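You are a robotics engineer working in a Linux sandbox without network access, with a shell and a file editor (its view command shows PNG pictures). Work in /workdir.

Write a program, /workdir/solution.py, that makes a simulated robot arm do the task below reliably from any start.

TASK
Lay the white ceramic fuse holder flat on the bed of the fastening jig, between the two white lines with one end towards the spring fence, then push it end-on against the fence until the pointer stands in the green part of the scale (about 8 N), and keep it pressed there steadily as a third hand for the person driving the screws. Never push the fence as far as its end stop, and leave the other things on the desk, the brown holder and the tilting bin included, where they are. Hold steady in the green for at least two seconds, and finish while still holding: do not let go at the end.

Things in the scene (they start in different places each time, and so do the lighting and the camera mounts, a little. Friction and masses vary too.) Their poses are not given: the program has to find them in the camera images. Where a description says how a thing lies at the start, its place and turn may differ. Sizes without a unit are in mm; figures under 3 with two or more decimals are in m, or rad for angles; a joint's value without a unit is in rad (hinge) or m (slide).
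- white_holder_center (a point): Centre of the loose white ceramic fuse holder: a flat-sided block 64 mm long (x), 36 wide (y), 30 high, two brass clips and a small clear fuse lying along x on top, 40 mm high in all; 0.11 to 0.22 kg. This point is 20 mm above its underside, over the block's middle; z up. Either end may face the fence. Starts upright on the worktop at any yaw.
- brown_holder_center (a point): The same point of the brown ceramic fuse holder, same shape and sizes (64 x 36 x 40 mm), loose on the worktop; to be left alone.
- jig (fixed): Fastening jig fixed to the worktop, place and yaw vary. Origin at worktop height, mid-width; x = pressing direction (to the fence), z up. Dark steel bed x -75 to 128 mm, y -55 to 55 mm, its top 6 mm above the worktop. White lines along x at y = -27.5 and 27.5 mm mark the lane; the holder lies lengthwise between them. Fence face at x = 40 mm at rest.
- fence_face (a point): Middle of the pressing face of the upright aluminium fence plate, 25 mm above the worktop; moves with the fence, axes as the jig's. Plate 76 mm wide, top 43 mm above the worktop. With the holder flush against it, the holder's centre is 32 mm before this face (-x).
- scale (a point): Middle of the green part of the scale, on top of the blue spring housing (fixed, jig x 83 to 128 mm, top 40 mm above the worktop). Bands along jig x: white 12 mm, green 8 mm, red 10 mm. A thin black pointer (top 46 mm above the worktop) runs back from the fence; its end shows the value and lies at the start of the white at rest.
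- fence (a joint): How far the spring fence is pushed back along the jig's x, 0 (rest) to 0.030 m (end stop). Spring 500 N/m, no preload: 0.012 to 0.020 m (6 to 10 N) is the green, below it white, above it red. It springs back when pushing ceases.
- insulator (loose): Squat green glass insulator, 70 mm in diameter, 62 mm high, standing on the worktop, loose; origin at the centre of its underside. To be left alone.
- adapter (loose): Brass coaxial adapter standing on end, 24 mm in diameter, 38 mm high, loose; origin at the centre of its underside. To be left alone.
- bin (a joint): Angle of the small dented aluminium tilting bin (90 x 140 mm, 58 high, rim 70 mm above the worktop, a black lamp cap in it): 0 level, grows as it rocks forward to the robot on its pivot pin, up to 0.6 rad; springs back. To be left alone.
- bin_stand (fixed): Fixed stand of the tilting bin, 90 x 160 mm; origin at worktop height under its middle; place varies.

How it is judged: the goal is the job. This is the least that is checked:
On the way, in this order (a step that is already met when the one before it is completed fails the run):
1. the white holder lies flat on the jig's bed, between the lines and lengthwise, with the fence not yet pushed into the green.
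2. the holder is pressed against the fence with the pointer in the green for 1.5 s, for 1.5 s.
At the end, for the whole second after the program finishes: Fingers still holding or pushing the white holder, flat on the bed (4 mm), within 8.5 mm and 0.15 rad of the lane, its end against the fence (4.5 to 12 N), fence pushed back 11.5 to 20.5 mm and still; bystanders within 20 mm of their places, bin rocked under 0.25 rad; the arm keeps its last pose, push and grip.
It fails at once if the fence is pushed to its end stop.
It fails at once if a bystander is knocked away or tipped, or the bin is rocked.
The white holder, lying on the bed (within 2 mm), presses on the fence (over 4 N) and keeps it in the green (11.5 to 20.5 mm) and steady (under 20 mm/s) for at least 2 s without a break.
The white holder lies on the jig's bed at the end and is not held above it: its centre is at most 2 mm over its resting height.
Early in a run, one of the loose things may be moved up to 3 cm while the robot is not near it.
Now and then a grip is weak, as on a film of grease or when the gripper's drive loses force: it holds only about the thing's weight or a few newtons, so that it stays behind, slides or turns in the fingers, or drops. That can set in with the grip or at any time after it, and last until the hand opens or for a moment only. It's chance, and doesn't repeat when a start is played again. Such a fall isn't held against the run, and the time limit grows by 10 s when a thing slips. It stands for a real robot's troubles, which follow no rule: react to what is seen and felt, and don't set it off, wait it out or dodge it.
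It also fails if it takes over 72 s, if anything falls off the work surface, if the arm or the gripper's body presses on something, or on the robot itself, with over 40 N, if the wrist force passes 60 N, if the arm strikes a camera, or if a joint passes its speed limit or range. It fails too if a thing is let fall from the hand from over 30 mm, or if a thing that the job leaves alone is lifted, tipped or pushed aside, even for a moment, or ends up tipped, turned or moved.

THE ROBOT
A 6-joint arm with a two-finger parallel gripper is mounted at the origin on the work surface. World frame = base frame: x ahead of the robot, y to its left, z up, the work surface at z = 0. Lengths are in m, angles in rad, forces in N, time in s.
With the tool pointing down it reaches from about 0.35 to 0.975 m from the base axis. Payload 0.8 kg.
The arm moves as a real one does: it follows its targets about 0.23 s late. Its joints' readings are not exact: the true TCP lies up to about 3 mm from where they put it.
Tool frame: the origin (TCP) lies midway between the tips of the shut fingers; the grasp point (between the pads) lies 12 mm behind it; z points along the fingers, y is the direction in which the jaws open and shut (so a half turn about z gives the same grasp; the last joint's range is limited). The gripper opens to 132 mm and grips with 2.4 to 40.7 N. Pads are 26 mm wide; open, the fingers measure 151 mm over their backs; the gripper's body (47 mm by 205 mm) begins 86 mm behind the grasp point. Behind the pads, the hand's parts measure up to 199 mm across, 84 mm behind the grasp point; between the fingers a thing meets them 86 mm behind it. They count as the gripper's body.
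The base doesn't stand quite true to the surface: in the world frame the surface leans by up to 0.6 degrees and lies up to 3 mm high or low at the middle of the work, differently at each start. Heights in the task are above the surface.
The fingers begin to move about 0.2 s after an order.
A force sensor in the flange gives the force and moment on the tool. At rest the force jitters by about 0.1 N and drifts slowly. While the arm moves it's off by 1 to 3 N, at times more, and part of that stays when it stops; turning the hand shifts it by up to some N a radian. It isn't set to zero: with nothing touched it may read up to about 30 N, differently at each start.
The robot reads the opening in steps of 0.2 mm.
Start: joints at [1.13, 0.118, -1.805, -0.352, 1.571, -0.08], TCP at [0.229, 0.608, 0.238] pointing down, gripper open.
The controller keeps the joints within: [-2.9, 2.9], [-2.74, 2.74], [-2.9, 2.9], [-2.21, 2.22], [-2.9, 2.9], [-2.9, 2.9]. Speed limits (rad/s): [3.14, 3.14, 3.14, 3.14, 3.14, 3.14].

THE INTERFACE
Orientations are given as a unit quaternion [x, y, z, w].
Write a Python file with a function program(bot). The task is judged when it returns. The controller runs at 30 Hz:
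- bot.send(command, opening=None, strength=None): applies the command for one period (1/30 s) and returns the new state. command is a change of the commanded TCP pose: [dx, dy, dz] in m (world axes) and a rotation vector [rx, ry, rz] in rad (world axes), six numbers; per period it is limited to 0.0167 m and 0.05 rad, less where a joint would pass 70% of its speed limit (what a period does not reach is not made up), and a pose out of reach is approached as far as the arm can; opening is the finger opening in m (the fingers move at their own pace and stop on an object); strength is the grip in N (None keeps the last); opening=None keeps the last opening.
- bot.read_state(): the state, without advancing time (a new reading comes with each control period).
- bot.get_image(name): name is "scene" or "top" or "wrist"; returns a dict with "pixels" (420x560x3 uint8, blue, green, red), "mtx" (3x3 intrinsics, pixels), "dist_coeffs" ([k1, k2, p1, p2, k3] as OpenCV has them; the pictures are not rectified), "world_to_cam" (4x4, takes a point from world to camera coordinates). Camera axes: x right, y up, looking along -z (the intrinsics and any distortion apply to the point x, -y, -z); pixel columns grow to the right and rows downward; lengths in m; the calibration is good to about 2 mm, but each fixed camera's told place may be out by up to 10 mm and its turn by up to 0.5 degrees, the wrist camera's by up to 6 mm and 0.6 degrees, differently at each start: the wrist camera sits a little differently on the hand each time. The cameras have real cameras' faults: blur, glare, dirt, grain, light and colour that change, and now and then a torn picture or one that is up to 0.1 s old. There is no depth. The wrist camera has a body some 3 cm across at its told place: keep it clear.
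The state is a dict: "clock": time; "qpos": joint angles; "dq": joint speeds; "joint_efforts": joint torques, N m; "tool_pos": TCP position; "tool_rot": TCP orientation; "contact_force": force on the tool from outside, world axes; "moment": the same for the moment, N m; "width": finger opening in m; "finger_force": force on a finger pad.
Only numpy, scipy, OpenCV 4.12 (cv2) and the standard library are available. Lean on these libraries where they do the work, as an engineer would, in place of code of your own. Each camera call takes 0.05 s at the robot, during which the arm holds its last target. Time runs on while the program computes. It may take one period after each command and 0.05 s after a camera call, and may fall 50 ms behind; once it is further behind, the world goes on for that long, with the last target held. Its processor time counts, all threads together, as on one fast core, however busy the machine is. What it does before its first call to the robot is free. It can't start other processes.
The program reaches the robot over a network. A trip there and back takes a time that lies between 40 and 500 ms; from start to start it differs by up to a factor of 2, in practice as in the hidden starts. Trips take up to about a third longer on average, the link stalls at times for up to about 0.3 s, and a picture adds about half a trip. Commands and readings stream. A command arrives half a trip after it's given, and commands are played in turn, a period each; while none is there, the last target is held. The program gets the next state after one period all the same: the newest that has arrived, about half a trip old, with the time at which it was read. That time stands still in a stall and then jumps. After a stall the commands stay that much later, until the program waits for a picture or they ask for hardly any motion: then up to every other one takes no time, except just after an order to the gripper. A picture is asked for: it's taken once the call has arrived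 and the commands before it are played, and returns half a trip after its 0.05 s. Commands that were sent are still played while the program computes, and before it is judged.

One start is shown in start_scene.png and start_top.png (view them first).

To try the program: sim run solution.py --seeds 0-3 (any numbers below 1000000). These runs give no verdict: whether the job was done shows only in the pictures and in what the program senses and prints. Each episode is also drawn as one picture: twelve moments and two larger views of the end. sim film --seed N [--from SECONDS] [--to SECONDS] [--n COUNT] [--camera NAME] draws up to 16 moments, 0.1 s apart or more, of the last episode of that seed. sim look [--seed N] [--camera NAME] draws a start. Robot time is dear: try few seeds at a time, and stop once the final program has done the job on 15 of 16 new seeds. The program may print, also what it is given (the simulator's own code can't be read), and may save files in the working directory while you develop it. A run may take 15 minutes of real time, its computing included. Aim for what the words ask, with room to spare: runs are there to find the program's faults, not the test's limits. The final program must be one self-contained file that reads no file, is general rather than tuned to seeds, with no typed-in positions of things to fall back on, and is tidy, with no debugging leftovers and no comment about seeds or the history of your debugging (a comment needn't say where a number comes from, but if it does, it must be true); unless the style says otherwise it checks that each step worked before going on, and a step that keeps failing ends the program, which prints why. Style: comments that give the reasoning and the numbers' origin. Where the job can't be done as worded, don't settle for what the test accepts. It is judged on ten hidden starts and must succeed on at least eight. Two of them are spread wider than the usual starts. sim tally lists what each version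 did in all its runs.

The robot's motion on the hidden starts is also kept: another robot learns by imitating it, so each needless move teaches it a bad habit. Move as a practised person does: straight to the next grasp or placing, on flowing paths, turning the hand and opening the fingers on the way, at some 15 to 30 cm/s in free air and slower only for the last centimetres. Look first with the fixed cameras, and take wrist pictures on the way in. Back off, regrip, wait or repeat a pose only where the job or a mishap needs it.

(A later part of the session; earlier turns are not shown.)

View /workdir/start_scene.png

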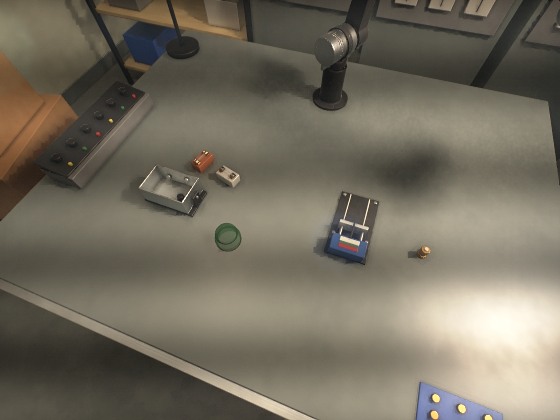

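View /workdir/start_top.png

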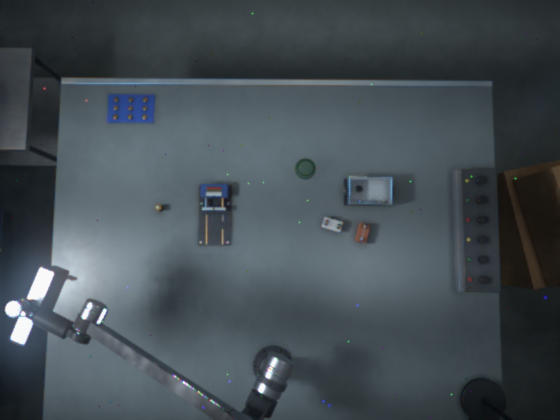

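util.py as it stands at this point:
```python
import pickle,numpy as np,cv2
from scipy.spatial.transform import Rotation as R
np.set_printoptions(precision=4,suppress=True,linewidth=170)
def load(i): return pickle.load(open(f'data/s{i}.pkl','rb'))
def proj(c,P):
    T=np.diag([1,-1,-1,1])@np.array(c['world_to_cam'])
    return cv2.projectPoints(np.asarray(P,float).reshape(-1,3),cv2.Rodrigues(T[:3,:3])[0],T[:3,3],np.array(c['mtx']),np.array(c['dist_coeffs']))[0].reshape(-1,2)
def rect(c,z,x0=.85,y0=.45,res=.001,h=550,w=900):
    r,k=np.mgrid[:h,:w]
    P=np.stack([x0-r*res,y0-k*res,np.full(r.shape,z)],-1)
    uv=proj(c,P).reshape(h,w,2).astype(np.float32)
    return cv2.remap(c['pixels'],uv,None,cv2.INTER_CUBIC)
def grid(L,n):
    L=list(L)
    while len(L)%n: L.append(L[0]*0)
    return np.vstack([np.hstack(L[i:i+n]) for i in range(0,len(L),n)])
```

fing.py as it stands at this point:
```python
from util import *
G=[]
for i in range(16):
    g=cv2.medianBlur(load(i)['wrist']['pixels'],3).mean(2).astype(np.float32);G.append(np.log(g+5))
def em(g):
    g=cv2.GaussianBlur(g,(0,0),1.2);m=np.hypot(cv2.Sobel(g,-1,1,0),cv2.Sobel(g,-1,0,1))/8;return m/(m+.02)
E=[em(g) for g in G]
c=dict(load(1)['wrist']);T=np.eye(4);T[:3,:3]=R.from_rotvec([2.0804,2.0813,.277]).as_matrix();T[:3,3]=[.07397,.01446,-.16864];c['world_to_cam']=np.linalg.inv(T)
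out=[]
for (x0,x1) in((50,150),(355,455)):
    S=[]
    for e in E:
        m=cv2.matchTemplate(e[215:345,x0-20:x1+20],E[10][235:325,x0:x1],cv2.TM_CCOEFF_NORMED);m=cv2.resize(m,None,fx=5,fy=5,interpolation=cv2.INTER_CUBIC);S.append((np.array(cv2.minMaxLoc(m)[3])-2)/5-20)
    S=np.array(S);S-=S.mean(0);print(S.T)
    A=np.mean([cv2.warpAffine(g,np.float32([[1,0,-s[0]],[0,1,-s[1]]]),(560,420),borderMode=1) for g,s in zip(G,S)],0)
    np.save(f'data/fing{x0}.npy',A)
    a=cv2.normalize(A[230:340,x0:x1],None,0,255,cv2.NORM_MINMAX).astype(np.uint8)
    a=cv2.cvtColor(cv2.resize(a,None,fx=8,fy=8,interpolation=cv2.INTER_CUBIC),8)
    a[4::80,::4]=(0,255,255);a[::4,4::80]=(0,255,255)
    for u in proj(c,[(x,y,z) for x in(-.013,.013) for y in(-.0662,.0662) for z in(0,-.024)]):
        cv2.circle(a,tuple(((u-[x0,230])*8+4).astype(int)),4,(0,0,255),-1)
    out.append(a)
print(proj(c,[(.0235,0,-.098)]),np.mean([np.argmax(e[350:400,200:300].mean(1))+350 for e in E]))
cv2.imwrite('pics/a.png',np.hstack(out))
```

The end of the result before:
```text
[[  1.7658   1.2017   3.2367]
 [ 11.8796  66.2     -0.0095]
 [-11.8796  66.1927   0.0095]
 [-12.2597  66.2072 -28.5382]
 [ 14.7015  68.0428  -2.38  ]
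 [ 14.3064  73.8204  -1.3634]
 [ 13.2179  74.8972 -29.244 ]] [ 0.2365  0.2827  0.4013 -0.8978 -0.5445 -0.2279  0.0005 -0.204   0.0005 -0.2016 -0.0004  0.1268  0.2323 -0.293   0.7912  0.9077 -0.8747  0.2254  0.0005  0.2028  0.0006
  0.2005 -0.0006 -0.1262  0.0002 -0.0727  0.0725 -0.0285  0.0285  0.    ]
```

```bash
cd /workdir; cat > vis.py <<'E'
import cv2
import numpy as np
from scipy.ndimage import map_coordinates
from scipy.optimize import least_squares
from scipy.spatial.transform import Rotation

cv2.setNumThreads(1)  # processor time of all threads counts, so threads only add overhead
MM = 1e-3


# ---------------------------------------------------------------- frames

def frame(position=(0, 0, 0), yaw=0.0):
    """4x4 pose of an upright thing."""
    return nudge(np.r_[position, 0, 0, yaw])


def nudge(step):
    """4x4 transform from a shift and a rotation vector."""
    T = np.eye(4)
    T[:3, :3] = cv2.Rodrigues(np.asarray(step[3:6], float))[0]
    T[:3, 3] = step[:3]
    return T


def apply(T, points):
    return np.asarray(points) @ T[:3, :3].T + T[:3, 3]


def yaw_of(T):
    return np.arctan2(T[1, 0], T[0, 0])


def wrap(angle, period=2 * np.pi):
    return (angle + period / 2) % period - period / 2


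inv = np.linalg.inv


# ---------------------------------------------------------------- edge models

class Edges:
    """Straight edges of a thing, sampled into points. The lines are given in mm for one half,
    and mirrored about y = 0."""

    def __init__(self, lines, spacing):
        points, directions = [], []
        for a, b in np.array(lines, float):
            length = np.linalg.norm(b - a)
            count = max(2, round(length / spacing))
            points += [a + (b - a) * (k + 0.5) / count for k in range(count)]
            directions += [(b - a) / length] * count
        mirror = np.array([1, -1, 1])
        self.points = np.vstack([points, points * mirror]) * MM
        self.directions = np.vstack([directions, directions * mirror])


def along(x0, x1, y, z):
    return (x0, y, z), (x1, y, z)


def across(x, y0, y1, z):
    return (x, y0, z), (x, y1, z)


def box(xs, ys, zs):
    """Corners in m of a box given in mm."""
    return np.array([(x, y, z) for x in xs for y in ys for z in zs]) * MM


# Sizes come from the task where it gives them. The others were read off rectified wrist pictures:
# the clips, the widths of housing, scale and pointer, the scale's start and the fence's thickness.
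HOLDER = Edges([along(-30, 30, 18, 30), across(32, 0, 16, 30), across(-32, 9, 16, 30),
                along(17, 27, 9, 38), along(-27, -17, 9, 38)], 2)
JIG = Edges([along(-73, 80, 55, 6), across(-75, 0, 53, 6),                            # bed
             along(85, 126, 45, 40), across(128, 0, 43, 40), across(83, 28, 43, 40),  # housing
             along(88, 116, 26, 40)] +                                                # scale
            [across(x, 6, 24, 40) for x in (87, 99, 107, 117)], 3)
FENCE = Edges([across(40, 20, 36, 43), across(50, 6, 36, 43), along(42, 48, 38, 43)], 3)


def finger_edges(width):
    """Outline of the fingertips in the tool frame, triangulated from averaged wrist pictures."""
    y = width / MM / 2 + PADY
    return Edges([((11, y, PZ), (-11, y, PZ)), ((-12, y, PZ-1), (-12.2, y, PZ-28)),
                  ((14.4, y + 2.5, PZ-1.5), (14.4, y + 7, PZ-1.5)),
                  ((14.3, y + 7.6, PZ-2), (13.2, y + 8.7, PZ-29))], 1.5)
PADY=0;PZ=0

# ---------------------------------------------------------------- pictures

class View:
    """An undistorted picture with its pinhole camera."""

    def __init__(self, shot):
        self.K = np.array(shot["mtx"], float)
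        # OpenCV's camera axes: y down, looking along +z.
        self.to_cam = np.diag([1.0, -1, -1, 1]) @ np.array(shot["world_to_cam"])
        raw = np.ascontiguousarray(shot["pixels"])
        self.bgr = cv2.undistort(cv2.medianBlur(raw, 3), self.K, np.array(shot["dist_coeffs"]))
        # On a log scale an edge has the same contrast in bright and in dim light.
        self.log = np.log(self.bgr.astype(np.float32) + 12)
        smooth = cv2.GaussianBlur(self.log, (0, 0), 0.9)
        self.gradient = [cv2.Sobel(smooth, -1, *d, scale=1 / 8) for d in ((1, 0), (0, 1))]
        self.hidden = np.ones(raw.shape[:2], np.uint8)  # pixels that tell nothing
        self.hidden[5:-5, 5:-5] = 0

    def project(self, points):
        p = apply(self.to_cam, points) @ self.K.T
        return p[..., :2] / p[..., 2:]

    def hide(self, corners):
        """Leave out of later fits what lies behind the convex body with these corners."""
        cv2.fillConvexPoly(self.hidden, cv2.convexHull(self.project(corners).astype(np.int32)), 1)

    def plan(self, origin, step, size):
        """The log picture on the xy plane of the frame `origin`; columns run along its x."""
        H = self.K @ (self.to_cam @ origin)[:3, [0, 1, 3]] @ np.diag([step, step, 1])
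        return cv2.warpPerspective(self.log, H, size, flags=cv2.INTER_LINEAR | cv2.WARP_INVERSE_MAP,
                                   borderMode=cv2.BORDER_REPLICATE)

    def outline(self, model, pose):
        """The model's points that are in sight, their pixels, and the edges' normals there."""
        pixels = self.project(apply(pose, model.points))
        tangent = self.project(apply(pose, model.points + MM * model.directions)) - pixels
        normals = tangent[:, ::-1] * [1, -1] / np.linalg.norm(tangent, axis=1, keepdims=True)
        seen = map_coordinates(self.hidden, pixels.T[::-1], order=0, cval=1) == 0
        return model.points[seen], pixels[seen], normals[seen].astype(np.float32)

    def contrast(self, pixels, normals):
        """Edge strength at pixels [point, trial]: colour change across the edge, less that along
        it, so that grain and edges running another way count for little."""
        gx, gy = (cv2.remap(g, pixels.astype(np.float32), None, cv2.INTER_LINEAR)
                  for g in self.gradient)
        nx, ny = normals.T[:, :, None, None]
        size = lambda g: np.sqrt(np.einsum("ijk,ijk->ij", g, g))
        return np.maximum(size(gx * nx + gy * ny) - size(gx * ny - gy * nx), 0)


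FAINT = 0.015  # contrast (log units a pixel) of an edge that just stands out from the grain


def search(view, model, pose, reach, yaws, step=2.5 * MM):
    """The best of a grid of poses, shifted in the thing's xy plane and turned about its z."""
    ticks = np.arange(-round(reach / step), round(reach / step) + 1) * step
    shifts = np.array([(x, y, 0) for x in ticks for y in ticks])
    best = (0.0, pose)
    for yaw in yaws:
        turned = pose @ frame(yaw=yaw)
        points, _, normals = view.outline(model, turned)
        if len(points):
            strength = view.contrast(view.project(apply(turned, points[:, None] + shifts)), normals)
            # Saturating, so that many faint edges beat a few strong ones.
            score = (strength / (strength + 3 * FAINT)).mean(axis=0)
            if score.max() > best[0]:
                best = (score.max(), turned @ frame(shifts[score.argmax()]))
    return best[1]


def fit(view, model, start, spread, radii=(5, 3, 2)):
    """Pull the model's edges onto the picture's, searching `radii` pixels to either side in turn.
    `spread` tells how far the true pose may be from `start`: shift and turn, in the thing's axes.
    Returns the pose and the share of the points in sight that end up on an edge."""
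    spread, x = np.array(spread), np.zeros(6)
    for radius in radii:
        points, pixels, normals = view.outline(model, start @ nudge(x * spread))
        if len(points) < len(model.points) / 4:
            return start, 0.0
        offsets = np.arange(-radius, radius + 0.1, 0.25)
        strength = view.contrast(pixels[:, None] + offsets[:, None] * normals[:, None], normals)
        peak = strength.argmax(axis=1)
        found = (strength.max(axis=1) > FAINT) & (peak > 0) & (peak < len(offsets) - 1)
        targets = pixels + offsets[peak, None] * normals

        def misses(x):
            moved = view.project(apply(start @ nudge(x * spread), points))
            return ((moved - targets) * normals).sum(axis=1)[found]

        # arcsinh lets stray edges pull less; neighbouring points err together, hence the half.
        x = least_squares(lambda x: np.r_[np.arcsinh(2 * misses(x)) / 2, x], x,
                          method="lm", ftol=1e-3).x
    return start @ nudge(x * spread), np.sum(np.abs(misses(x)) < 1.3) / len(points)


# ---------------------------------------------------------------- finding things without a guess

class Pattern:
    """A thing's look from above at a set of yaws, for matching against a plan of the worktop."""

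    def __init__(self, patches, height, step, yaws, mix):
        """patches: (x0, x1, half width, value) in mm, painted in turn; `mix` makes the plan's
        channels from log blue, green and red."""
        self.height, self.step, self.yaws, self.mix = height, step, yaws, np.float32(mix)
        half = int(np.ceil(np.hypot(*patches[0][1:3]) * MM / step))
        x, y = np.meshgrid(*[np.arange(-3 * half - 1, 3 * half + 2) * step / MM / 3] * 2)
        shrink = lambda a: cv2.resize(a, (2 * half + 1,) * 2, interpolation=cv2.INTER_AREA)
        self.kernels = []
        for yaw in yaws:
            u, v = x * np.cos(yaw) + y * np.sin(yaw), y * np.cos(yaw) - x * np.sin(yaw)
            paint, mask = np.zeros((2,) + x.shape, np.float32)
            for x0, x1, half_width, value in patches:
                inside = (u > x0) & (u < x1) & (abs(v) < half_width)
                paint[inside], mask[inside] = value, 1
            paint = shrink((paint - paint[mask > 0].mean()) * mask)
            self.kernels.append((paint / np.linalg.norm(paint), shrink(mask)))

    def match(self, view, corner, extent):
        """Normalised correlation [yaw, y, x] over a rectangle of the worktop."""
        size = tuple(int(e / self.step) for e in extent)
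        plan = view.plan(frame((*corner, self.height)), self.step, size) @ self.mix
        plan -= plan.mean()
        scores = []
        for kernel, mask in self.kernels:
            area = mask.sum()
            power = cv2.filter2D(plan * plan, -1, mask) - cv2.filter2D(plan, -1, mask) ** 2 / area
            # The floor of 5 % contrast keeps the bare worktop's mottling from matching.
            scores.append(cv2.filter2D(plan, -1, kernel) / np.sqrt(power + area * 0.05 ** 2))
        return np.array(scores)

    def candidates(self, view, corner, extent, count):
        """Poses and scores of the best matches that are at least 30 mm apart."""
        scores = self.match(view, corner, extent)
        best, found = scores.max(axis=0), []
        for _ in range(count):
            _, score, _, (i, j) = cv2.minMaxLoc(best)
            cv2.circle(best, (i, j), round(30 * MM / self.step), -1, -1)
            place = np.add(corner, (i * self.step, j * self.step))
            found.append((frame((*place, 0), self.yaws[scores[:, j, i].argmax()]), score))
        return found


# In blue light the white block is bright, while its brass clips and the brown holder are dark.
HOLDER_LOOK = Pattern([(-41, 41, 27, 0), (-32, 32, 18, 1), (-28, -16, 9, -0.3), (16, 28, 9, -0.3)],
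                      32 * MM, 3.3 * MM, np.arange(12) * np.pi / 12, (1, 0, 0))
# Blue less red shows the blue housing with the scale's white, green and red bands on it.
HOUSING_X = 105.5 * MM
HOUSING_LOOK = Pattern([(-33, 33, 55, 0), (-22.5, 22.5, 45, 1), (-18.5, 1.5, 26, 0),
                        (1.5, 11.5, 26, -1)], 40 * MM, 5 * MM, np.arange(24) * np.pi / 12, (1, 0, -1))
# The part of the worktop ahead of the robot that it can reach: corner and extent.
WORK_AREA = (0.2, -0.62), (0.72, 1.24)
E
cat > t1.py <<'E'
from util import *
import vis,time,sys
from vis import *
for i in range(16):
    d=load(i);t=time.process_time();print(i)
    for n in('top','scene'):
        v=View(d[n])
        f=lambda C:' | '.join('%4.0f %4.0f %5.2f (%.2f)'%(T[0,3]*1e3,T[1,3]*1e3,yaw_of(T),s) for T,s in C)
        print('  ',f(HOLDER_LOOK.candidates(v,*WORK_AREA,3)),'  J ',f(HOUSING_LOOK.candidates(v,*WORK_AREA,2)))
print(time.process_time()-t)
log,pics=pickle.load(open('data/p1.pkl','rb'))
M=np.eye(4);M[:3,:3]=R.from_rotvec([2.0804,2.0813,.277]).as_matrix();M[:3,3]=[.07397,.01446,-.16864]
def cal(p,w):
    v=View(dict(p,world_to_cam=inv(M)));m=finger_edges(w)
    T=search(v,m,np.eye(4),.009,[0],.001);T,q=fit(v,m,T,[.004]*3+[.006]*3,(7,4,2));print(round(w,4),T[:3,3]*1e3,R.from_matrix(T[:3,:3]).as_rotvec(),q);return T[:3,3]
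for p in pics[:10]: cal(p,p['s']['width'])
print(np.mean([cal(load(i)['wrist'],.1324) for i in range(16)],0))
E
python3 t1.py
```

```text
0
    471 -349  2.36 (0.68) |  646 -349  1.83 (0.50) |  639   17  2.62 (0.44)   J   655   35 -0.52 (0.83) |  450  360 -2.88 (0.40)
    457 -353  2.36 (0.65) |  646 -409  0.26 (0.55) |  639 -349  1.83 (0.54)   J   640   30 -0.26 (0.80) |  445  360 -1.83 (0.48)
1
    596 -283  1.05 (0.72) |  702 -184  0.52 (0.47) |  810  485  1.57 (0.45)   J   615  145  0.26 (0.81) |  815  615  0.00 (0.42)
    612 -300  1.05 (0.77) |  725 -204  2.09 (0.58) |  741 -231  2.09 (0.45)   J   630  130  0.26 (0.75) |  450  365  1.05 (0.42)
2
    414 -181  0.52 (0.64) |  210  591  0.52 (0.48) |  718 -287  1.83 (0.48)   J   615  185 -0.26 (0.73) |  915  445  1.57 (0.42)
    408 -171  0.52 (0.63) |  715 -326  0.26 (0.53) |  712 -267  1.83 (0.47)   J   605  190 -0.26 (0.83) |  480  355  1.05 (0.45)
3
    553 -343  0.00 (0.66) |  675 -270  2.09 (0.49) |  395  172  0.00 (0.43)   J   515  195  0.00 (0.80) |  525  125 -2.88 (0.40)
    560 -326  0.00 (0.53) |  451  185  0.00 (0.44) |  712 -283  0.52 (0.43)   J   520  210  0.00 (0.71) |  475  395  1.05 (0.46)
4
    434 -274  0.26 (0.75) |  497 -620  0.00 (0.55) |  606 -620  0.00 (0.51)   J   650   45 -0.26 (0.76) |  765 -220  0.26 (0.49)
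    438 -280  0.26 (0.63) |  718 -310  0.00 (0.50) |  649   66  2.88 (0.48)   J   655   45 -0.26 (0.83) |  490  325  1.05 (0.47)
5
    490 -237  2.09 (0.78) |  649  139  2.62 (0.47) |  619 -353  1.83 (0.46)   J   660  160 -0.26 (0.79) |  455  385 -2.62 (0.40)
    500 -240  2.09 (0.74) |  632 -349  1.83 (0.57) |  636 -412  0.26 (0.55)   J   665  160 -0.26 (0.80) |  465  385 -2.09 (0.48)
6
    454 -135  2.36 (0.75) |  639 -260  1.05 (0.47) |  659 -194  2.62 (0.42)   J   630  120  0.00 (0.76) |  495  165 -1.31 (0.46)
    461 -128  2.36 (0.74) |  636 -313  0.26 (0.51) |  639 -244  1.83 (0.50)   J   635  130  0.00 (0.71) |  415  365  1.05 (0.46)
7
    514 -349  1.31 (0.64) |  665 -237  1.57 (0.47) |  292 -620  0.00 (0.43)   J   575  210 -0.26 (0.81) |  505 -365 -1.31 (0.43)
    504 -343  1.57 (0.53) |  629 -620  1.57 (0.45) |  672 -297  0.00 (0.44)   J   565  215 -0.26 (0.68) |  505  340  1.05 (0.47)
8
    424 -214  2.09 (0.65) |  580 -369  1.31 (0.47) |  827  462  1.57 (0.43)   J   535  190  0.26 (0.76) |  490  135  1.83 (0.44)
    609 -353  1.31 (0.47) |  480  155  0.26 (0.42) |  553  162  0.26 (0.42)   J   545  190  0.26 (0.78) |  515  345  1.05 (0.46)
9
    464  -66  1.57 (0.64) |  629 -191  1.57 (0.52) |  626 -224  0.00 (0.41)   J   610  120  0.26 (0.83) |  915  545 -1.57 (0.42)
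    451  -62  1.57 (0.70) |  626 -181  1.57 (0.58) |  586   99  0.00 (0.42)   J   595  120  0.26 (0.85) |  835  455  3.14 (0.45)
10
    424 -168  2.36 (0.75) |  662 -366  1.83 (0.49) |  596  -16  2.62 (0.44)   J   610    5 -0.26 (0.83) |  500  365 -2.09 (0.39)
    428 -165  2.36 (0.74) |  655 -425  0.00 (0.58) |  665 -356  1.57 (0.49)   J   615    5 -0.26 (0.81) |  540 -105 -0.52 (0.44)
11
    428 -148  2.88 (0.62) |  606 -432  1.05 (0.47) |  622 -620  0.00 (0.45)   J   685   85 -0.52 (0.71) |  470 -275  3.14 (0.39)
    441 -151  2.88 (0.54) |  639 -435  1.05 (0.53) |  698  109  0.00 (0.42)   J   700   85 -0.26 (0.85) |  495  360 -1.83 (0.45)
12
    553 -191  0.79 (0.66) |  712 -264  2.62 (0.52) |  682 -323  1.05 (0.50)   J   535  240 -0.26 (0.74) |  450 -100  3.14 (0.41)
    556 -198  0.79 (0.72) |  646 -392  2.62 (0.49) |  685 -306  1.05 (0.45)   J   540  230 -0.26 (0.75) |  520  370  1.05 (0.45)
13
    540 -201  2.62 (0.73) |  695 -353  0.26 (0.45) |  685 -392  0.00 (0.40)   J   690   60 -0.26 (0.78) |  675 -275  1.31 (0.45)
    527 -201  2.62 (0.65) |  675 -419  0.00 (0.60) |  682 -353  1.57 (0.46)   J   675   60 -0.26 (0.82) |  440  340  1.05 (0.48)
14
    580  -42  1.05 (0.69) |  283 -620  0.00 (0.51) |  632 -237  1.83 (0.48)   J   605  205  0.26 (0.80) |  425  425 -2.09 (0.39)
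    583  -46  1.05 (0.76) |  428 -620  1.31 (0.45) |  500 -620  1.31 (0.45)   J   605  205  0.26 (0.78) |  450  415  1.05 (0.48)
15
    414  -85  0.52 (0.63) |  820  525  1.57 (0.50) |  820  476  1.57 (0.48)   J   585  115 -0.26 (0.75) |  465  335  2.88 (0.40)
    418  -89  0.52 (0.74) |  649 -349  2.88 (0.50) |  609 -620  0.00 (0.47)   J   590  110 -0.26 (0.73) |  485  325  1.05 (0.46)
0.39716196000000004
0.1324 [-0.6517 -0.7912 -5.8503] [ 0.0002 -0.0014  0.001 ] 0.8611111111111112
0.0699 [-0.363  -0.973  -6.3375] [ 0.0025 -0.0004  0.0009] 0.9351851851851852
0.0699 [-0.3916 -0.9239 -6.2936] [ 0.0023 -0.0003  0.0009] 0.9814814814814815
0.0699 [-0.3542 -0.9564 -6.3351] [ 0.0032 -0.0005 -0.0001] 0.9814814814814815
0.0699 [-0.4303 -0.9503 -6.1393] [ 0.0039 -0.0008  0.0002] 0.9814814814814815
0.0699 [-0.3594 -0.8765 -6.7352] [ 0.0009  0.0006 -0.0006] 0.8703703703703703
0.0699 [-0.4437 -0.8548 -6.9803] [ 0.0026 -0.0006 -0.0028] 0.8148148148148148
0.0359 [-1.0259 -1.4285 -5.9088] [ 0.0086 -0.0007  0.001 ] 0.5648148148148148
0.0005 [-1.9895 -5.3792  2.8474] [-0.      0.0004  0.0001] 0.4351851851851852
0.0005 [-8.5812 -9.447   6.438 ] [-0.0042  0.0002 -0.0042] 0.3888888888888889
0.1324 [-7.3301 -2.6883  1.3001] [ 0.0007 -0.0009  0.0011] 0.6574074074074074
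0.1324 [-3.4846 -5.1903 -4.1424] [ 0.0016 -0.0025 -0.0017] 0.8333333333333334
0.1324 [-5.2709  0.0321 -1.7029] [-0.0022 -0.0016  0.0063] 0.9907407407407407
0.1324 [-0.6822 -0.8085 -5.7935] [-0.     -0.0012  0.0014] 0.8425925925925926
0.1324 [-0.007  -1.105   1.6194] [ 0.001  -0.0027 -0.0033] 0.8333333333333334
0.1324 [ 3.3271  0.2202 -0.3898] [-0.0012 -0.003   0.0041] 0.8703703703703703
0.1324 [-4.4437 -2.6402 -0.53  ] [-0.     -0.0004  0.0021] 0.6111111111111112
0.1324 [-1.4249 -2.4475 -4.1652] [ 0.0002 -0.0032 -0.0014] 0.8518518518518519
0.1324 [-2.3182 -2.9479 -4.0775] [-0.0022 -0.0011  0.006 ] 1.0
0.1324 [-0.6804  1.3438 -4.0094] [ 0.0015 -0.0014 -0.0003] 0.9537037037037037
0.1324 [-4.4121 -5.0418 -0.9039] [ 0.     -0.0006 -0.0026] 0.8333333333333334
0.1324 [-5.7502  0.8804 -0.6219] [-0.0029 -0.0015  0.003 ] 0.8148148148148148
0.1324 [ 0.9297 -1.6609 -6.721 ] [ 0.0003 -0.0016  0.0025] 0.8518518518518519
0.1324 [-0.8379  2.3694 -5.8418] [-0.003  -0.0005  0.0046] 0.9907407407407407
0.1324 [-3.414   0.3369 -3.8315] [ 0.0008 -0.0008  0.0019] 0.9722222222222222
0.1324 [-0.3355 -6.4479 -6.9717] [-0.     -0.0026  0.0027] 0.8611111111111112
[-0.0023 -0.0016 -0.0029]
```

```bash
cd /workdir; python3 - <<'E'
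s=open('vis.py').read()
a=s.index("    y = width / MM / 2 + PADY");b=s.index("# ---------------------------------------------------------------- pictures")
s=s[:a]+'''    y = width / MM / 2
    return Edges([((11, y, -2.5), (-11, y, -2.5)), ((-12, y, -3.5), (-12.2, y, -30.5)),
                  ((14.4, y + 2.5, -4), (14.4, y + 7, -4)),
                  ((14.3, y + 7.6, -4.5), (13.2, y + 8.7, -31.5))], 1.5)


'''+s[b:]
open('vis.py','w').write(s)
E
cat > head.py <<'E'
"""Lay the white fuse holder in the jig's lane and hold it against the fence, pointer in the green.

The fixed cameras place the holder and the jig to a centimetre or two. The wrist camera, calibrated
on the robot's own fingertips, refines each on the way in. The holder is gripped by its long sides
with the camera towards the fence, so that the pointer stays in sight while pressing. The bed is
found by touch, but the push is set by the pointer: the force sensor may be off by 3 N after a move,
and the green spans only 8 +- 2 N.
"""
E
cat > ctl.py <<'E'


def within(pose, radius):
    """Corner and extent of a square of the worktop round a pose."""
    return pose[:2, 3] - radius, (2 * radius, 2 * radius)


def apart(a, b):
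    return np.linalg.norm(a[:2, 3] - b[:2, 3])


def ranked(per_view):
    """Merge the fixed cameras' candidates into poses, best first. What both see within 35 mm (their
    calibration errors together) outranks what only one sees, as when glare blinds the other."""
    merged = []
    for own, others in (per_view, per_view[::-1]):
        for pose, score in own:
            twin, support = max(((p, s) for p, s in others if apart(p, pose) < 35 * MM),
                                key=lambda match: match[1], default=(pose, 0))
            place = (pose[:3, 3] + twin[:3, 3]) / 2
            # Chance matches score about 0.45, so no less is credited for the second camera.
            merged.append((score + max(support, 0.45) / 2, frame(place, yaw_of(pose))))
    return [pose for _, pose in sorted(merged, key=lambda match: -match[0])]


# How far a thing on the worktop may be from a guess. Height and lean are the worktop's and the
# arm's stated errors.
ON_WORKTOP = (10 * MM, 10 * MM, 3 * MM, 0.005, 0.005, 0.2)
GOOD_FIT = 0.6


def survey_jig(views):
    housing = ranked([HOUSING_LOOK.candidates(v, *WORK_AREA, 2) for v in views])[0]
    guess = housing @ frame((-HOUSING_X, 0, 0))
    fits = [fit(v, JIG, search(v, JIG, guess, 33 * MM, np.linspace(-0.24, 0.24, 9), 3 * MM),
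                ON_WORKTOP, (2,)) for v in views]
    best, quality = max(fits, key=lambda f: f[1])
    place = np.mean([pose[:2, 3] for pose, q in fits if q > 0.7 * quality], axis=0)
    return frame((*place, 0), yaw_of(best))


def survey_holder(views):
    """The three likeliest places of the white holder."""
    places = []
    for pose in ranked([HOLDER_LOOK.candidates(v, *WORK_AREA, 5) for v in views]):
        if all(apart(pose, other) > 35 * MM for other in places):
            places.append(pose)
    return places[:3]


def is_white_holder(view, pose):
    """Whether the colours agree: a pale block, with clips much yellower than it."""
    def warmth(points):
        pixels = view.project(apply(pose, points)).astype(np.float32)
        colours = cv2.remap(view.log, pixels[None], None, cv2.INTER_LINEAR)[0]
        return colours[:, 2] - colours[:, 0]

    block = np.median(warmth(box(range(-24, 25, 6), (-13, 13), (30,))))
    clips = np.percentile(warmth(box((-24, -20, 20, 24), (-8, -7, -6, 6, 7, 8), (39,))), 70)
    return block < 0.45 and clips > block + 0.2


def spot_holder(view, near, radius):
    """The upright white holder's pose from a wrist picture, or None."""
    for guess, _ in HOLDER_LOOK.candidates(view, *within(near, radius + 50 * MM), 3):
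        guess = search(view, HOLDER, guess, 6 * MM, np.linspace(-0.2, 0.2, 7), MM)
        pose, quality = fit(view, HOLDER, guess, ON_WORKTOP, (4, 2))
        if quality > GOOD_FIT and is_white_holder(view, pose):
            return pose
    return None


# ---------------------------------------------------------------- the arm

PERIOD = 1 / 30
# Commands are changes of the controller's target. That begins at the task's start pose (yaw = first
# less last joint), from which the readings sag by up to 13 mm.
START = (0.229, 0.608, 0.238, 1.13 + 0.08)
CRUISE, ACCELERATION = 0.28, 0.6
TURN_RADIUS = 0.2   # m a radian when timing a path: 1.4 rad/s at cruise, under the 1.5 allowed
INNER_REACH = 0.39  # 40 mm outside the arm's stated inner limit
FLIP = np.diag([1.0, -1, -1, 1])


def bowed(path):
    """The path, bent outwards just enough to keep it within the arm's reach."""
    radius = np.linalg.norm(path[:, :2], axis=1)
    run = np.linalg.norm(path[:, :2] - path[0, :2], axis=1)
    bow = np.sin(np.pi * run / max(run.max(), 1e-9))
    lack = min(INNER_REACH, radius[0], radius[-1]) - radius
    path[:, :2] *= (1 + max(np.max(lack / np.maximum(bow, 0.2)), 0) * bow / radius)[:, None]
    return path


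def trajectory(corners, speed, end_speed):
    """One (x, y, z, yaw) a period along a path with rounded corners, slower in its bends."""
    degree = min(2, len(corners) - 1)
    knots = np.r_[[0] * degree, np.linspace(0, 1, len(corners) - degree + 1), [1] * degree]
    path = bowed(BSpline(knots, np.array(corners), degree)(np.linspace(0, 1, 160)))
    steps = np.diff(path, axis=0) * [1, 1, 1, TURN_RADIUS]
    length = np.linalg.norm(steps, axis=1) + 1e-9
    bend = np.linalg.norm(np.diff(steps / length[:, None], axis=0), axis=1) / length[1:]
    limit = np.r_[0, np.minimum(speed ** 2, 1.5 * ACCELERATION / (bend + 1e-9)), end_speed ** 2]
    run = np.r_[0, np.cumsum(length)]
    v = np.sqrt(np.min(limit + 2 * ACCELERATION * np.abs(run - run[:, None]), axis=1))
    times = np.r_[0, np.cumsum(2 * length / (v[1:] + v[:-1]))]
    ticks = np.linspace(0, times[-1], int(times[-1] / PERIOD) + 2)[1:]
    return np.column_stack([np.interp(ticks, times, column) for column in path.T])


class Arm:
    """The arm with its tool pointing down; places are (x, y, z, yaw) of the TCP."""

    def __init__(self, bot):
        self.bot = bot
        self.target = np.array(START)
        self.states = deque([bot.read_state()], maxlen=12)
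        self.opening = None
        self.told_mount = self.true_mount = None

    @property
    def state(self):
        return self.states[-1]

    def force(self, readings=3):
        return np.median([s["contact_force"] for s in list(self.states)[-readings:]], axis=0)

    def speed(self):
        old, new = self.states[max(-4, -len(self.states))], self.state
        return (np.linalg.norm(np.subtract(new["tool_pos"], old["tool_pos"]))
                / max(new["clock"] - old["clock"], PERIOD))

    def step(self, place=None):
        change = np.zeros(4) if place is None else place - self.target
        self.target = self.target + change
        state = self.bot.send(np.r_[change[:3], 0, 0, change[3]], self.opening, GRIP)
        if state["clock"] > self.state["clock"]:  # a stalled link repeats its last reading
            self.states.append(state)

    def move(self, *corners, speed=CRUISE, end_speed=0.0, stop=lambda: False):
        """Go by way of the corners to the last of them; False if `stop` cut the move short."""
        for place in trajectory([self.target, *corners], speed, end_speed):
            self.step(place)
            if stop():
                return False
        return True

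    def wait(self, seconds, until=lambda: False):
        for _ in range(round(seconds / PERIOD)):
            if until():
                return True
            self.step()
        return until()

    def calibrate_camera(self):
        """Find where the wrist camera really sits from where it sees the fingertips."""
        view, state = View(self.bot.get_image("wrist")), self.bot.read_state()
        tool = nudge(np.r_[state["tool_pos"], Rotation.from_quat(state["tool_rot"]).as_rotvec()])
        view.to_cam = self.told_mount = self.true_mount = view.to_cam @ tool
        fingers = finger_edges(state["width"])
        guesses = (search(view, fingers, frame((0, 0, z)), 8 * MM, [0], MM)
                   for z in (-3 * MM, 3 * MM))
        error, quality = max((fit(view, fingers, g, [4 * MM] * 3 + [0.006] * 3) for g in guesses),
                             key=lambda f: f[1])
        if quality > 0.5:
            self.true_mount = self.told_mount @ error
        return quality > 0.5

    def look(self):
        """A wrist picture with the hand masked out, and the hand's pose (z up) as it was taken."""
        # A picture may be 0.1 s old: at under 20 mm/s and slowing that costs about a millimetre.
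        self.wait(1.5, lambda: self.speed() < 0.02 and
                  np.linalg.norm(self.state["tool_pos"] - self.target[:3]) < 4 * MM)
        view = View(self.bot.get_image("wrist"))
        self.states.append(self.bot.read_state())
        tool = inv(view.to_cam) @ self.told_mount
        view.to_cam = self.true_mount @ inv(tool)
        y = self.state["width"] / MM / 2
        finger = np.vstack([box((-15, 17), (y - 2, y + 11), (0, -30)),
                            box((-17, 19), (y, y + 32), (-90,))])
        for part in (finger, finger * [1, -1, 1], box((-24, 22), (-103, 103), (-98,))):
            view.hide(apply(tool, part))
        return view, tool @ FLIP


# ---------------------------------------------------------------- the job

HOLDER_WIDTH, HOLDER_HALF_LENGTH = 36 * MM, 32 * MM
BLOCK = box((-32, 32), (-18, 18), (0, 30))
BED_TOP, FENCE_X, MID_GREEN = 6 * MM, 40 * MM, 16 * MM
GRIP = 38.0             # near the gripper's 40.7 N: the pads' friction has to carry the 8 N push
OPENING = 52 * MM       # 8 mm of play a side; a neighbour can stand 30 mm from the holder
GRASP_HEIGHT = 8 * MM   # of the fingertips; puts the grasp point at the holder's centre, 20 mm up
CLEAR_HEIGHT = 88 * MM  # the bin's rim, 70 mm, is the tallest thing; the rest covers height errors
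LAY_X = -2 * MM         # in the jig; leaves 10 mm between the holder's end and the fence
HOLD_TIME = 3.0         # the two seconds asked for, and one to spare
ATTEMPTS = 5


class Mishap(Exception):
    """A step did not work; taking hold of the holder anew may mend it."""


class GiveUp(Exception):
    """A step keeps failing."""


def place_of(pose, yaw_near):
    return np.r_[pose[:3, 3], yaw_near + wrap(yaw_of(pose) - yaw_near)]


def at_height(place, z):
    return np.r_[place[:2], z, place[3]]


def lean(pose):
    return np.arccos(min(pose[2, 2], 1))


class Job:
    def __init__(self, bot):
        self.bot, self.arm = bot, Arm(bot)
        self.jig = None      # pose in the world
        self.in_hand = None  # the holder's pose in the hand's frame
        self.last_seen = None

    def run(self):
        views = self.fixed_views()
        self.jig = survey_jig(views)
        if not any(self.arm.calibrate_camera() for _ in range(3)):
            print("The fingertips were not made out; using the wrist camera's told place.")
        holder = self.approach(survey_holder(views))
        for _ in range(ATTEMPTS):
            try:
                self.grasp(holder)
                if not self.in_lane(holder):
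                    self.carry()
                    self.lay()
                self.press()
                return
            except Mishap as mishap:
                print(f"{mishap}; taking hold again.")
                holder = self.recover()
        raise GiveUp(f"no lasting hold in {ATTEMPTS} attempts")

    def fixed_views(self):
        return [View(self.bot.get_image(name)) for name in ("top", "scene")]

    def holding(self):
        return abs(self.arm.state["width"] - HOLDER_WIDTH) < 3 * MM

    def in_lane(self, holder):
        """Lengthwise on the bed and well between the lines, which leave 8 mm to either side."""
        on_jig = inv(self.jig) @ holder
        return (-40 * MM < on_jig[0, 3] < FENCE_X and abs(on_jig[1, 3]) < 5 * MM
                and abs(wrap(yaw_of(on_jig), np.pi)) < 0.1)

    def grasp_place(self, holder):
        """Either end may face the fence, so take the one that needs less turning."""
        yaw = yaw_of(self.jig)
        return np.r_[holder[:3, 3] + (0, 0, GRASP_HEIGHT), yaw + wrap(yaw_of(holder) - yaw, np.pi)]

    def way_over(self, goal, height):
        """Corners of a path that rises straight out from among the things, and crosses above them."""
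        start = self.arm.target
        if start[2] > height - 30 * MM:
            return [at_height(start, height), goal] if start[2] < height - MM else [goal]
        share = min(0.06 / max(np.linalg.norm(goal[:2] - start[:2]), MM), 0.4)
        return [at_height(start, height - 30 * MM), at_height(start, height),
                *(at_height(start + s * (goal - start), height) for s in (share, 1 - share)), goal]

    def approach(self, guesses):
        """Go above each guess in turn until the wrist camera sees the holder; return its pose."""
        for guess in guesses:
            holder = self.look_over(guess)
            if holder is not None:
                return holder
        raise GiveUp("the white holder was not found standing upright")

    def look_over(self, guess):
        above = at_height(self.grasp_place(guess), CLEAR_HEIGHT + GRASP_HEIGHT)
        # Stopping 10 mm short keeps the fingers from covering the holder's near end.
        above[:2] -= 10 * MM * np.array([np.cos(above[3]), np.sin(above[3])])
        self.arm.opening = OPENING
        self.arm.move(*self.way_over(above, above[2]))
        for _ in range(2):  # the first picture may be torn
            # Far enough for the fixed cameras' error together with a 30 mm shove, or for a skid.
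            holder = spot_holder(self.arm.look()[0], guess, 80 * MM)
            if holder is not None:
                return holder
        return None

    def grasp(self, holder):
        arm, goal = self.arm, self.grasp_place(holder)
        self.last_seen, self.in_hand = holder, frame((0, 0, -GRASP_HEIGHT))
        # Line up while the fingertips are above the clips, then go straight down.
        way = [at_height(goal, goal[2] + rise) for rise in (65 * MM, 40 * MM)
               if goal[2] + rise < arm.target[2]]
        free = arm.force(8)[2]
        blocked = lambda: arm.force()[2] - free > 8  # well over the 3 N that moving can feign
        if not arm.move(*way, goal, speed=0.15, stop=blocked):
            raise Mishap("The fingers met something on the way down")
        # The fingers start 0.2 s after the order, by when the arm has made up the rest.
        arm.wait(1.0, lambda: np.linalg.norm(arm.state["tool_pos"] - goal[:3]) < 12 * MM)
        arm.opening = 0.0
        arm.wait(1.5, lambda: arm.state["finger_force"] > GRIP / 2 or arm.state["width"] < 25 * MM)
        if not arm.wait(0.3, self.holding):
            raise Mishap(f"The fingers closed to {arm.state['width'] / MM:.0f} mm")

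    def move_holding(self, *corners, **options):
        if not self.arm.move(*corners, stop=lambda: not self.holding(), **options):
            self.lost()

    def lost(self):
        """Note where the hand last had the holder, which is where to look for it."""
        self.last_seen = frame((*self.arm.state["tool_pos"][:2], 0), self.arm.target[3])
        raise Mishap("The holder slipped out of the fingers")

    def hand_place(self, x, z):
        """Where the hand must be for the holder to lie along the lane at (x, 0, z) in the jig."""
        in_hand = frame(self.in_hand[:3, 3])
        return place_of(self.jig @ frame((x, 0, z)) @ inv(in_hand), self.arm.target[3])

    def carry(self):
        # Ends 14 mm above the pointer's top, and 10 mm short as the jig is only roughly known yet.
        goal = self.hand_place(LAY_X - 10 * MM, 60 * MM)
        self.move_holding(*self.way_over(goal, CLEAR_HEIGHT + GRASP_HEIGHT))

    def inspect(self, reach):
        """Measure the jig, up to `reach` from where it is thought to be, and the holder in the hand.
        Returns the picture, and the holder's pose or None if it is not where it was gripped."""
        for tries_left in (2, 1, 0):
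            view, hand = self.arm.look()
            if not self.holding():
                self.lost()
            # Between flat pads the holder can only slide and pitch.
            guess = search(view, HOLDER, hand @ self.in_hand, 0, [0])
            holder, quality = max(
                (fit(view, HOLDER, guess, (5 * MM, MM, 3 * MM, 0.005, 0.05, 0.01))
                 for guess in [search(view, HOLDER, hand @ self.in_hand, 18 * MM, [0], 1.5 * MM)]),
                key=lambda f: f[1])
            seen = quality > GOOD_FIT
            view.hide(apply(holder if seen else hand @ self.in_hand,
                            box((-34, 34), (-20, 20), (0, 34))))
            yaws = np.linspace(-1, 1, 5) * reach / 0.3
            jig, quality = fit(view, JIG, search(view, JIG, self.jig, reach, yaws, 2 * MM),
                               (10 * MM, 10 * MM, 5 * MM, 0.002, 0.002, 0.1))
            if quality > GOOD_FIT and (seen or tries_left < 2):
                self.jig = jig
                if seen:
                    self.in_hand = inv(hand) @ holder
                return view, holder if seen else None
        raise GiveUp("the wrist camera does not make out the jig")

    def lay(self):
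        arm = self.arm
        holder = self.inspect(24 * MM)[1]
        shift = np.linalg.norm(self.in_hand[:3, 3] + (0, 0, GRASP_HEIGHT))
        secure = holder is not None and shift < 8 * MM and lean(self.in_hand) < 0.06
        # Feel for the bed over the last 3 mm; a holder that has turned may hang 20 mm lower.
        goal = self.hand_place(LAY_X, BED_TOP + (3 if secure else 20) * MM)
        floor = self.jig[2, 3] + BED_TOP  # here the fingertips themselves would touch
        creep = 0.012
        free = arm.force(8)[2]
        arm.move(at_height(goal, goal[2] + 20 * MM), goal, speed=0.12, end_speed=creep,
                 stop=lambda: arm.force()[2] - free > 8)
        while arm.force()[2] - free < 4.5:
            if not self.holding():
                self.lost()
            if arm.target[2] < floor - 3 * MM:
                self.last_seen = self.jig @ frame((LAY_X, 0, BED_TOP))
                raise Mishap("The holder gave way in the fingers on meeting the bed")
            arm.step(arm.target - (0, 0, creep * PERIOD, 0))
        # The target has run ahead by the arm's and the link's lag; take that back but for a touch.
        arm.move(at_height(arm.target, arm.state["tool_pos"][2] - 0.2 * MM))
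        self.last_seen = self.jig @ frame((LAY_X, 0, BED_TOP))
        if not secure:
            raise Mishap("The holder shifted in the fingers on the way")

    def push(self, distance):
        """Slide along the middle of the lane, at the height the hand has."""
        arm = self.arm
        x = apply(inv(self.jig), arm.target[:3])[0] + self.in_hand[0, 3]
        goal = at_height(self.hand_place(x + distance, BED_TOP), arm.target[2])
        self.move_holding(goal, speed=0.03)
        arm.wait(1.0, lambda: np.linalg.norm(arm.state["tool_pos"][:2] - goal[:2]) < 1.2 * MM)

    def read_pointer(self, view):
        """How far the fence is pushed back, or None: the shift along the jig's x that best lays the
        edges of the fence and of the pointer's end on the picture's."""
        travels = np.arange(-2, 31, 0.25) * MM
        points, _, normals = view.outline(FENCE, self.jig @ frame((travels[-1], 0, 0)))
        slid = points[:, None] + travels[:, None] * [1, 0, 0]
        strength = view.contrast(view.project(apply(self.jig, slid)), normals)
        score = (strength / (strength + 3 * FAINT)).mean(axis=0)
        return travels[score.argmax()] if score.max() > 0.35 else None

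    def press(self):
        arm = self.arm
        gripped_at = self.in_hand[0, 3]
        end = apply(inv(self.jig), arm.target[:3])[0] + gripped_at + HOLDER_HALF_LENGTH
        self.push(FENCE_X + MID_GREEN - end)
        since, setbacks = None, 0
        while setbacks < 6:
            view, holder = self.inspect(4 * MM)
            travel = self.read_pointer(view)
            if travel is None:
                setbacks += 1
                continue
            # 7 mm of sliding still leaves the pads 12 mm short of the holder's end.
            if (holder is None or abs(self.in_hand[0, 3] - gripped_at) > 7 * MM
                    or lean(self.in_hand) > 0.08 or not self.in_lane(holder)):
                self.push(-travel - 3 * MM)  # unload the spring, or it would shoot the holder away
                raise Mishap("The holder slid in the fingers under the push")
            if abs(travel - MID_GREEN) > 2 * MM:  # keep to the middle half of the green
                self.push(MID_GREEN - travel)
                since, setbacks = None, setbacks + 1
                continue
            since = since or arm.state["clock"]
            if arm.state["clock"] - since > HOLD_TIME:
                print(f"Holding in the green, the fence pushed back {travel / MM:.1f} mm.")
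                return
            arm.wait(0.4)
        raise GiveUp("the pointer cannot be read, or does not stay in the green")


def program(bot):
    try:
        Job(bot).run()
    except GiveUp as reason:
        print(f"Stopped: {reason}.")
E
sed -i 's/^import cv2$/from collections import deque\n\nimport cv2/; s/^from scipy.ndimage/from scipy.interpolate import BSpline\nfrom scipy.ndimage/' vis.py
sed -i 's/^FENCE = .*/FENCE = Edges([across(40, 26, 36, 43), across(50, 6, 16, 43), across(50, 31, 36, 43)]\n              + [across(87, 0, 1.5, 46)] * 4, 1)  # the short pointer end counts fourfold/' vis.py
cat head.py vis.py ctl.py > solution.py; rm head.py ctl.py; mv vis.py data/vis_old.py
cat > devtail.py <<'E'

# ---- dev logging
import pickle as _pk, time as _tm
_program=program; _fit=fit; _LOG=dict(steps=[],pics=[],fits=[],marks=[])
def fit(view,model,start,spread,radii=(5,3,2)):
    T,q=_fit(view,model,start,spread,radii)
    name='H' if model is HOLDER else 'J' if model is JIG else 'F'
    _LOG['fits'].append((name,view.bgr,view.outline(model,T)[1],T,q,view.to_cam,len(_LOG['pics'])-1))
    if len(_LOG['fits'])<10 or q<.7: print('  fit',name,np.round(T[:3,3]*1e3,1),'yaw %.3f lean %.3f q %.2f'%(yaw_of(T),lean(T),q))
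    return T,q
class _Bot:
    def __init__(s,b): s.b=b; s.cmd=np.array(START)
    def read_state(s): return s.b.read_state()
    def get_image(s,n):
        im=s.b.get_image(n);_LOG['pics'].append(dict(im,name=n,s=s.b.read_state()));return im
    def send(s,c,o=None,g=None):
        o,g=_tamper(s,o,g)
        st=s.b.send(c,o,g);s.cmd=s.cmd+c[[0,1,2,5]];_LOG['steps'].append(dict(st,cmd=s.cmd,o=o));return st
def _tamper(s,o,g): return o,g
def _wrap(n):
    f=getattr(Job,n)
    def g(self,*a,**k):
        if n!='read_pointer':
            _LOG['marks'].append((n,len(_LOG['steps'])));print('%.1f %s'%(self.bot.read_state()['clock'],n))
        r=f(self,*a,**k)
        if n=='read_pointer': print('%.1f'%self.arm.state['clock'],'pointer',r and round(r*1e3,1),'inhand',np.round(self.in_hand[:3,3]*1e3,1),'%.3f'%lean(self.in_hand),'onjig',np.round((inv(self.jig)@[f for f in _LOG['fits'] if f[0]=='H'][-1][3])[:3,3]*1e3,1),'ff %.0f'%self.arm.state['finger_force'])
        return r
    setattr(Job,n,g)
for _n in('approach','grasp','carry','lay','press','recover','read_pointer'): _wrap(_n)
def program(bot):
    try: _program(_Bot(bot))
    finally:
        k='%08d'%(int(abs(_LOG['pics'][0]['world_to_cam'][0][3])*1e9)%10**8);print('KEY',k)
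        _pk.dump(_LOG,open(f'data/run_{k}.pkl','wb'))
E
python3 - <<'E'
s=open('/workdir/solution.py').read()
s=s.replace('''does not stay in the green")
''','''does not stay in the green")

    def recover(self):
        """Open the hand and find the holder again, looking nearby before looking afar."""
        arm = self.arm
        between_fingers = self.holding()
        arm.opening = OPENING
        if between_fingers:
            arm.wait(1.0, lambda: arm.state["width"] > OPENING - 4 * MM)
            view, hand = arm.look()
            holder = spot_holder(view, hand, 30 * MM)
            if holder is not None and self.in_lane(holder):
                return holder
        holder = self.look_over(self.last_seen)
        return holder if holder is not None else self.approach(survey_holder(self.fixed_views()))
''')
open('/workdir/solution.py','w').write(s)
E
cat > dev.sh <<'E'
#!/bin/bash
cat solution.py devtail.py $2 > dev.py
sim run dev.py --seeds $1 > out.txt 2>&1
awk '/^seed [0-9]+:/{s=$2;sub(":","",s)} /KEY/{system("mv data/run_"$2".pkl data/r"s".pkl")}' out.txt
grep -v KEY out.txt
E
chmod +x dev.sh
cat > show.py <<'E'
from util import *
import sys
L=[]
for s in sys.argv[2:]:
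    F=pickle.load(open(f'data/r{s}.pkl','rb'))['fits'];ims={}
    for n,im,px,T,q,_,k in F[4:]:
        a=ims.setdefault(k,im.copy())
        for u in np.round(px).astype(int): a[u[1],u[0]]=(0,0,255) if n=='H' else (0,255,255)
        cv2.putText(a,f'{s} #{k} {n} {q:.2f}',(5,400 if n=='H' else 415),0,.5,(0,255,0))
    ims=list(ims.values())
    L+=ims if sys.argv[1]=='all' else (ims+[ims[-1]]*2)[:2]+ims[-1:]
cv2.imwrite('pics/a.png',grid(L,3))
E
cat > tr.py <<'E'
from util import *
import sys
G=pickle.load(open(f'data/r{sys.argv[1]}.pkl','rb'));S=G['steps'];a,b,n=map(float,sys.argv[2:5])
S2=[s for s in S if a<=s['clock']<=b]
for s in S2[::int(n)]: print('%.2f'%s['clock'],np.round(s['cmd'][:3]*1e3,1),np.round((s['tool_pos']-s['cmd'][:3])*1e3,1),np.round(s['contact_force']-S2[0]['contact_force'],1),round(s['width']*1e3,1),round(s['finger_force'],1))
E
./dev.sh 1-2; python3 show.py 3 1 2
```

View /workdir/pics/a.png

```text
seed 1: ran (17.52 s, 0.82 s of it while the program computed)
  peaks (forces smoothed over 0.04 s; joint_speed as a share of its limit): {'wrist_N': 13.86, 'joint_speed': 0.28}
  printed:
      fit J [514.9 106.    3.2] yaw 0.369 lean 0.001 q 0.83
      fit J [533.1  89.    1.6] yaw 0.364 lean 0.000 q 0.80
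      fit F [-3.4 -5.2 -1.7] yaw -0.003 lean 0.002 q 0.85
      fit F [-3.4 -5.2 -1.7] yaw -0.002 lean 0.002 q 0.83
    1.4 approach
      fit H [ 627.8 -315.3    0.9] yaw 1.039 lean 0.001 q 0.94
    6.3 grasp
    8.0 carry
    10.6 lay
      fit H [512.4  93.5  59.4] yaw 0.365 lean 0.027 q 0.81
      fit J [527.1  88.8   1.6] yaw 0.359 lean 0.000 q 0.75
    13.4 press
      fit H [550.1  85.3   8.9] yaw 0.355 lean 0.019 q 0.52
      fit J [5.271e+02 8.910e+01 3.000e-01] yaw 0.351 lean 0.000 q 0.53
      fit H [550.2  85.3   9. ] yaw 0.354 lean 0.021 q 0.54
      fit J [5.271e+02 8.910e+01 3.000e-01] yaw 0.351 lean 0.000 q 0.55
      fit H [550.2  85.3   8.9] yaw 0.356 lean 0.020 q 0.55
      fit J [5.271e+02 8.900e+01 4.000e-01] yaw 0.351 lean 0.000 q 0.55
    Stopped: the wrist camera does not make out the jig.
seed 2: ran (12.18 s, 1.1 s of it while the program computed)
  peaks (forces smoothed over 0.04 s; joint_speed as a share of its limit): {'wrist_N': 1.3, 'joint_speed': 0.46}
  printed:
      fit J [514.5 219.4   4.3] yaw -0.316 lean 0.001 q 0.84
      fit J [502.2 224.   -0.7] yaw -0.326 lean 0.000 q 0.91
      fit F [-5.3  0.1  0.7] yaw 0.006 lean 0.003 q 0.98
      fit F [-5.3  0.1  0.7] yaw 0.006 lean 0.003 q 0.99
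    1.2 approach
      fit H [ 419.2 -174.7   -2.4] yaw 0.390 lean 0.001 q 0.92
      fit H [ 313.9 -247.2    0. ] yaw 2.294 lean 0.000 q 0.00
      fit H [ 3.703e+02 -1.858e+02 -1.000e-01] yaw 1.969 lean 0.000 q 0.14
      fit H [ 419.2 -174.7   -2.2] yaw 0.389 lean 0.001 q 0.93
      fit H [ 309.9 -245.1    0. ] yaw 2.228 lean 0.000 q 0.00
      fit H [ 365.4 -189.7    0. ] yaw 2.019 lean 0.000 q 0.10
      fit H [ 716.6 -315.1   -0.9] yaw 0.219 lean 0.000 q 0.45
      fit H [ 667.  -432.5    0. ] yaw 0.724 lean 0.000 q 0.00
      fit H [ 703.4 -272.9    0. ] yaw 0.238 lean 0.000 q 0.35
      fit H [ 716.6 -314.8   -1. ] yaw 0.216 lean 0.000 q 0.45
      fit H [ 665.1 -430.2    0. ] yaw 0.724 lean 0.000 q 0.00
      fit H [ 7.038e+02 -2.735e+02  7.000e-01] yaw 0.227 lean 0.000 q 0.37
      fit H [ 713.4 -282.5    2.7] yaw 1.806 lean 0.000 q 0.54
      fit H [ 703.4 -315.3    0.9] yaw 0.222 lean 0.000 q 0.44
      fit H [ 713.4 -282.2    2.9] yaw 1.806 lean 0.000 q 0.53
      fit H [ 703.1 -315.7    1.4] yaw 0.221 lean 0.000 q 0.40
    Stopped: the white holder was not found standing upright.
seed 1 drawn, picture: /workdir/pics/film_19_1.png
seed 2 drawn, picture: /workdir/pics/film_19_2.png
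2 run
```

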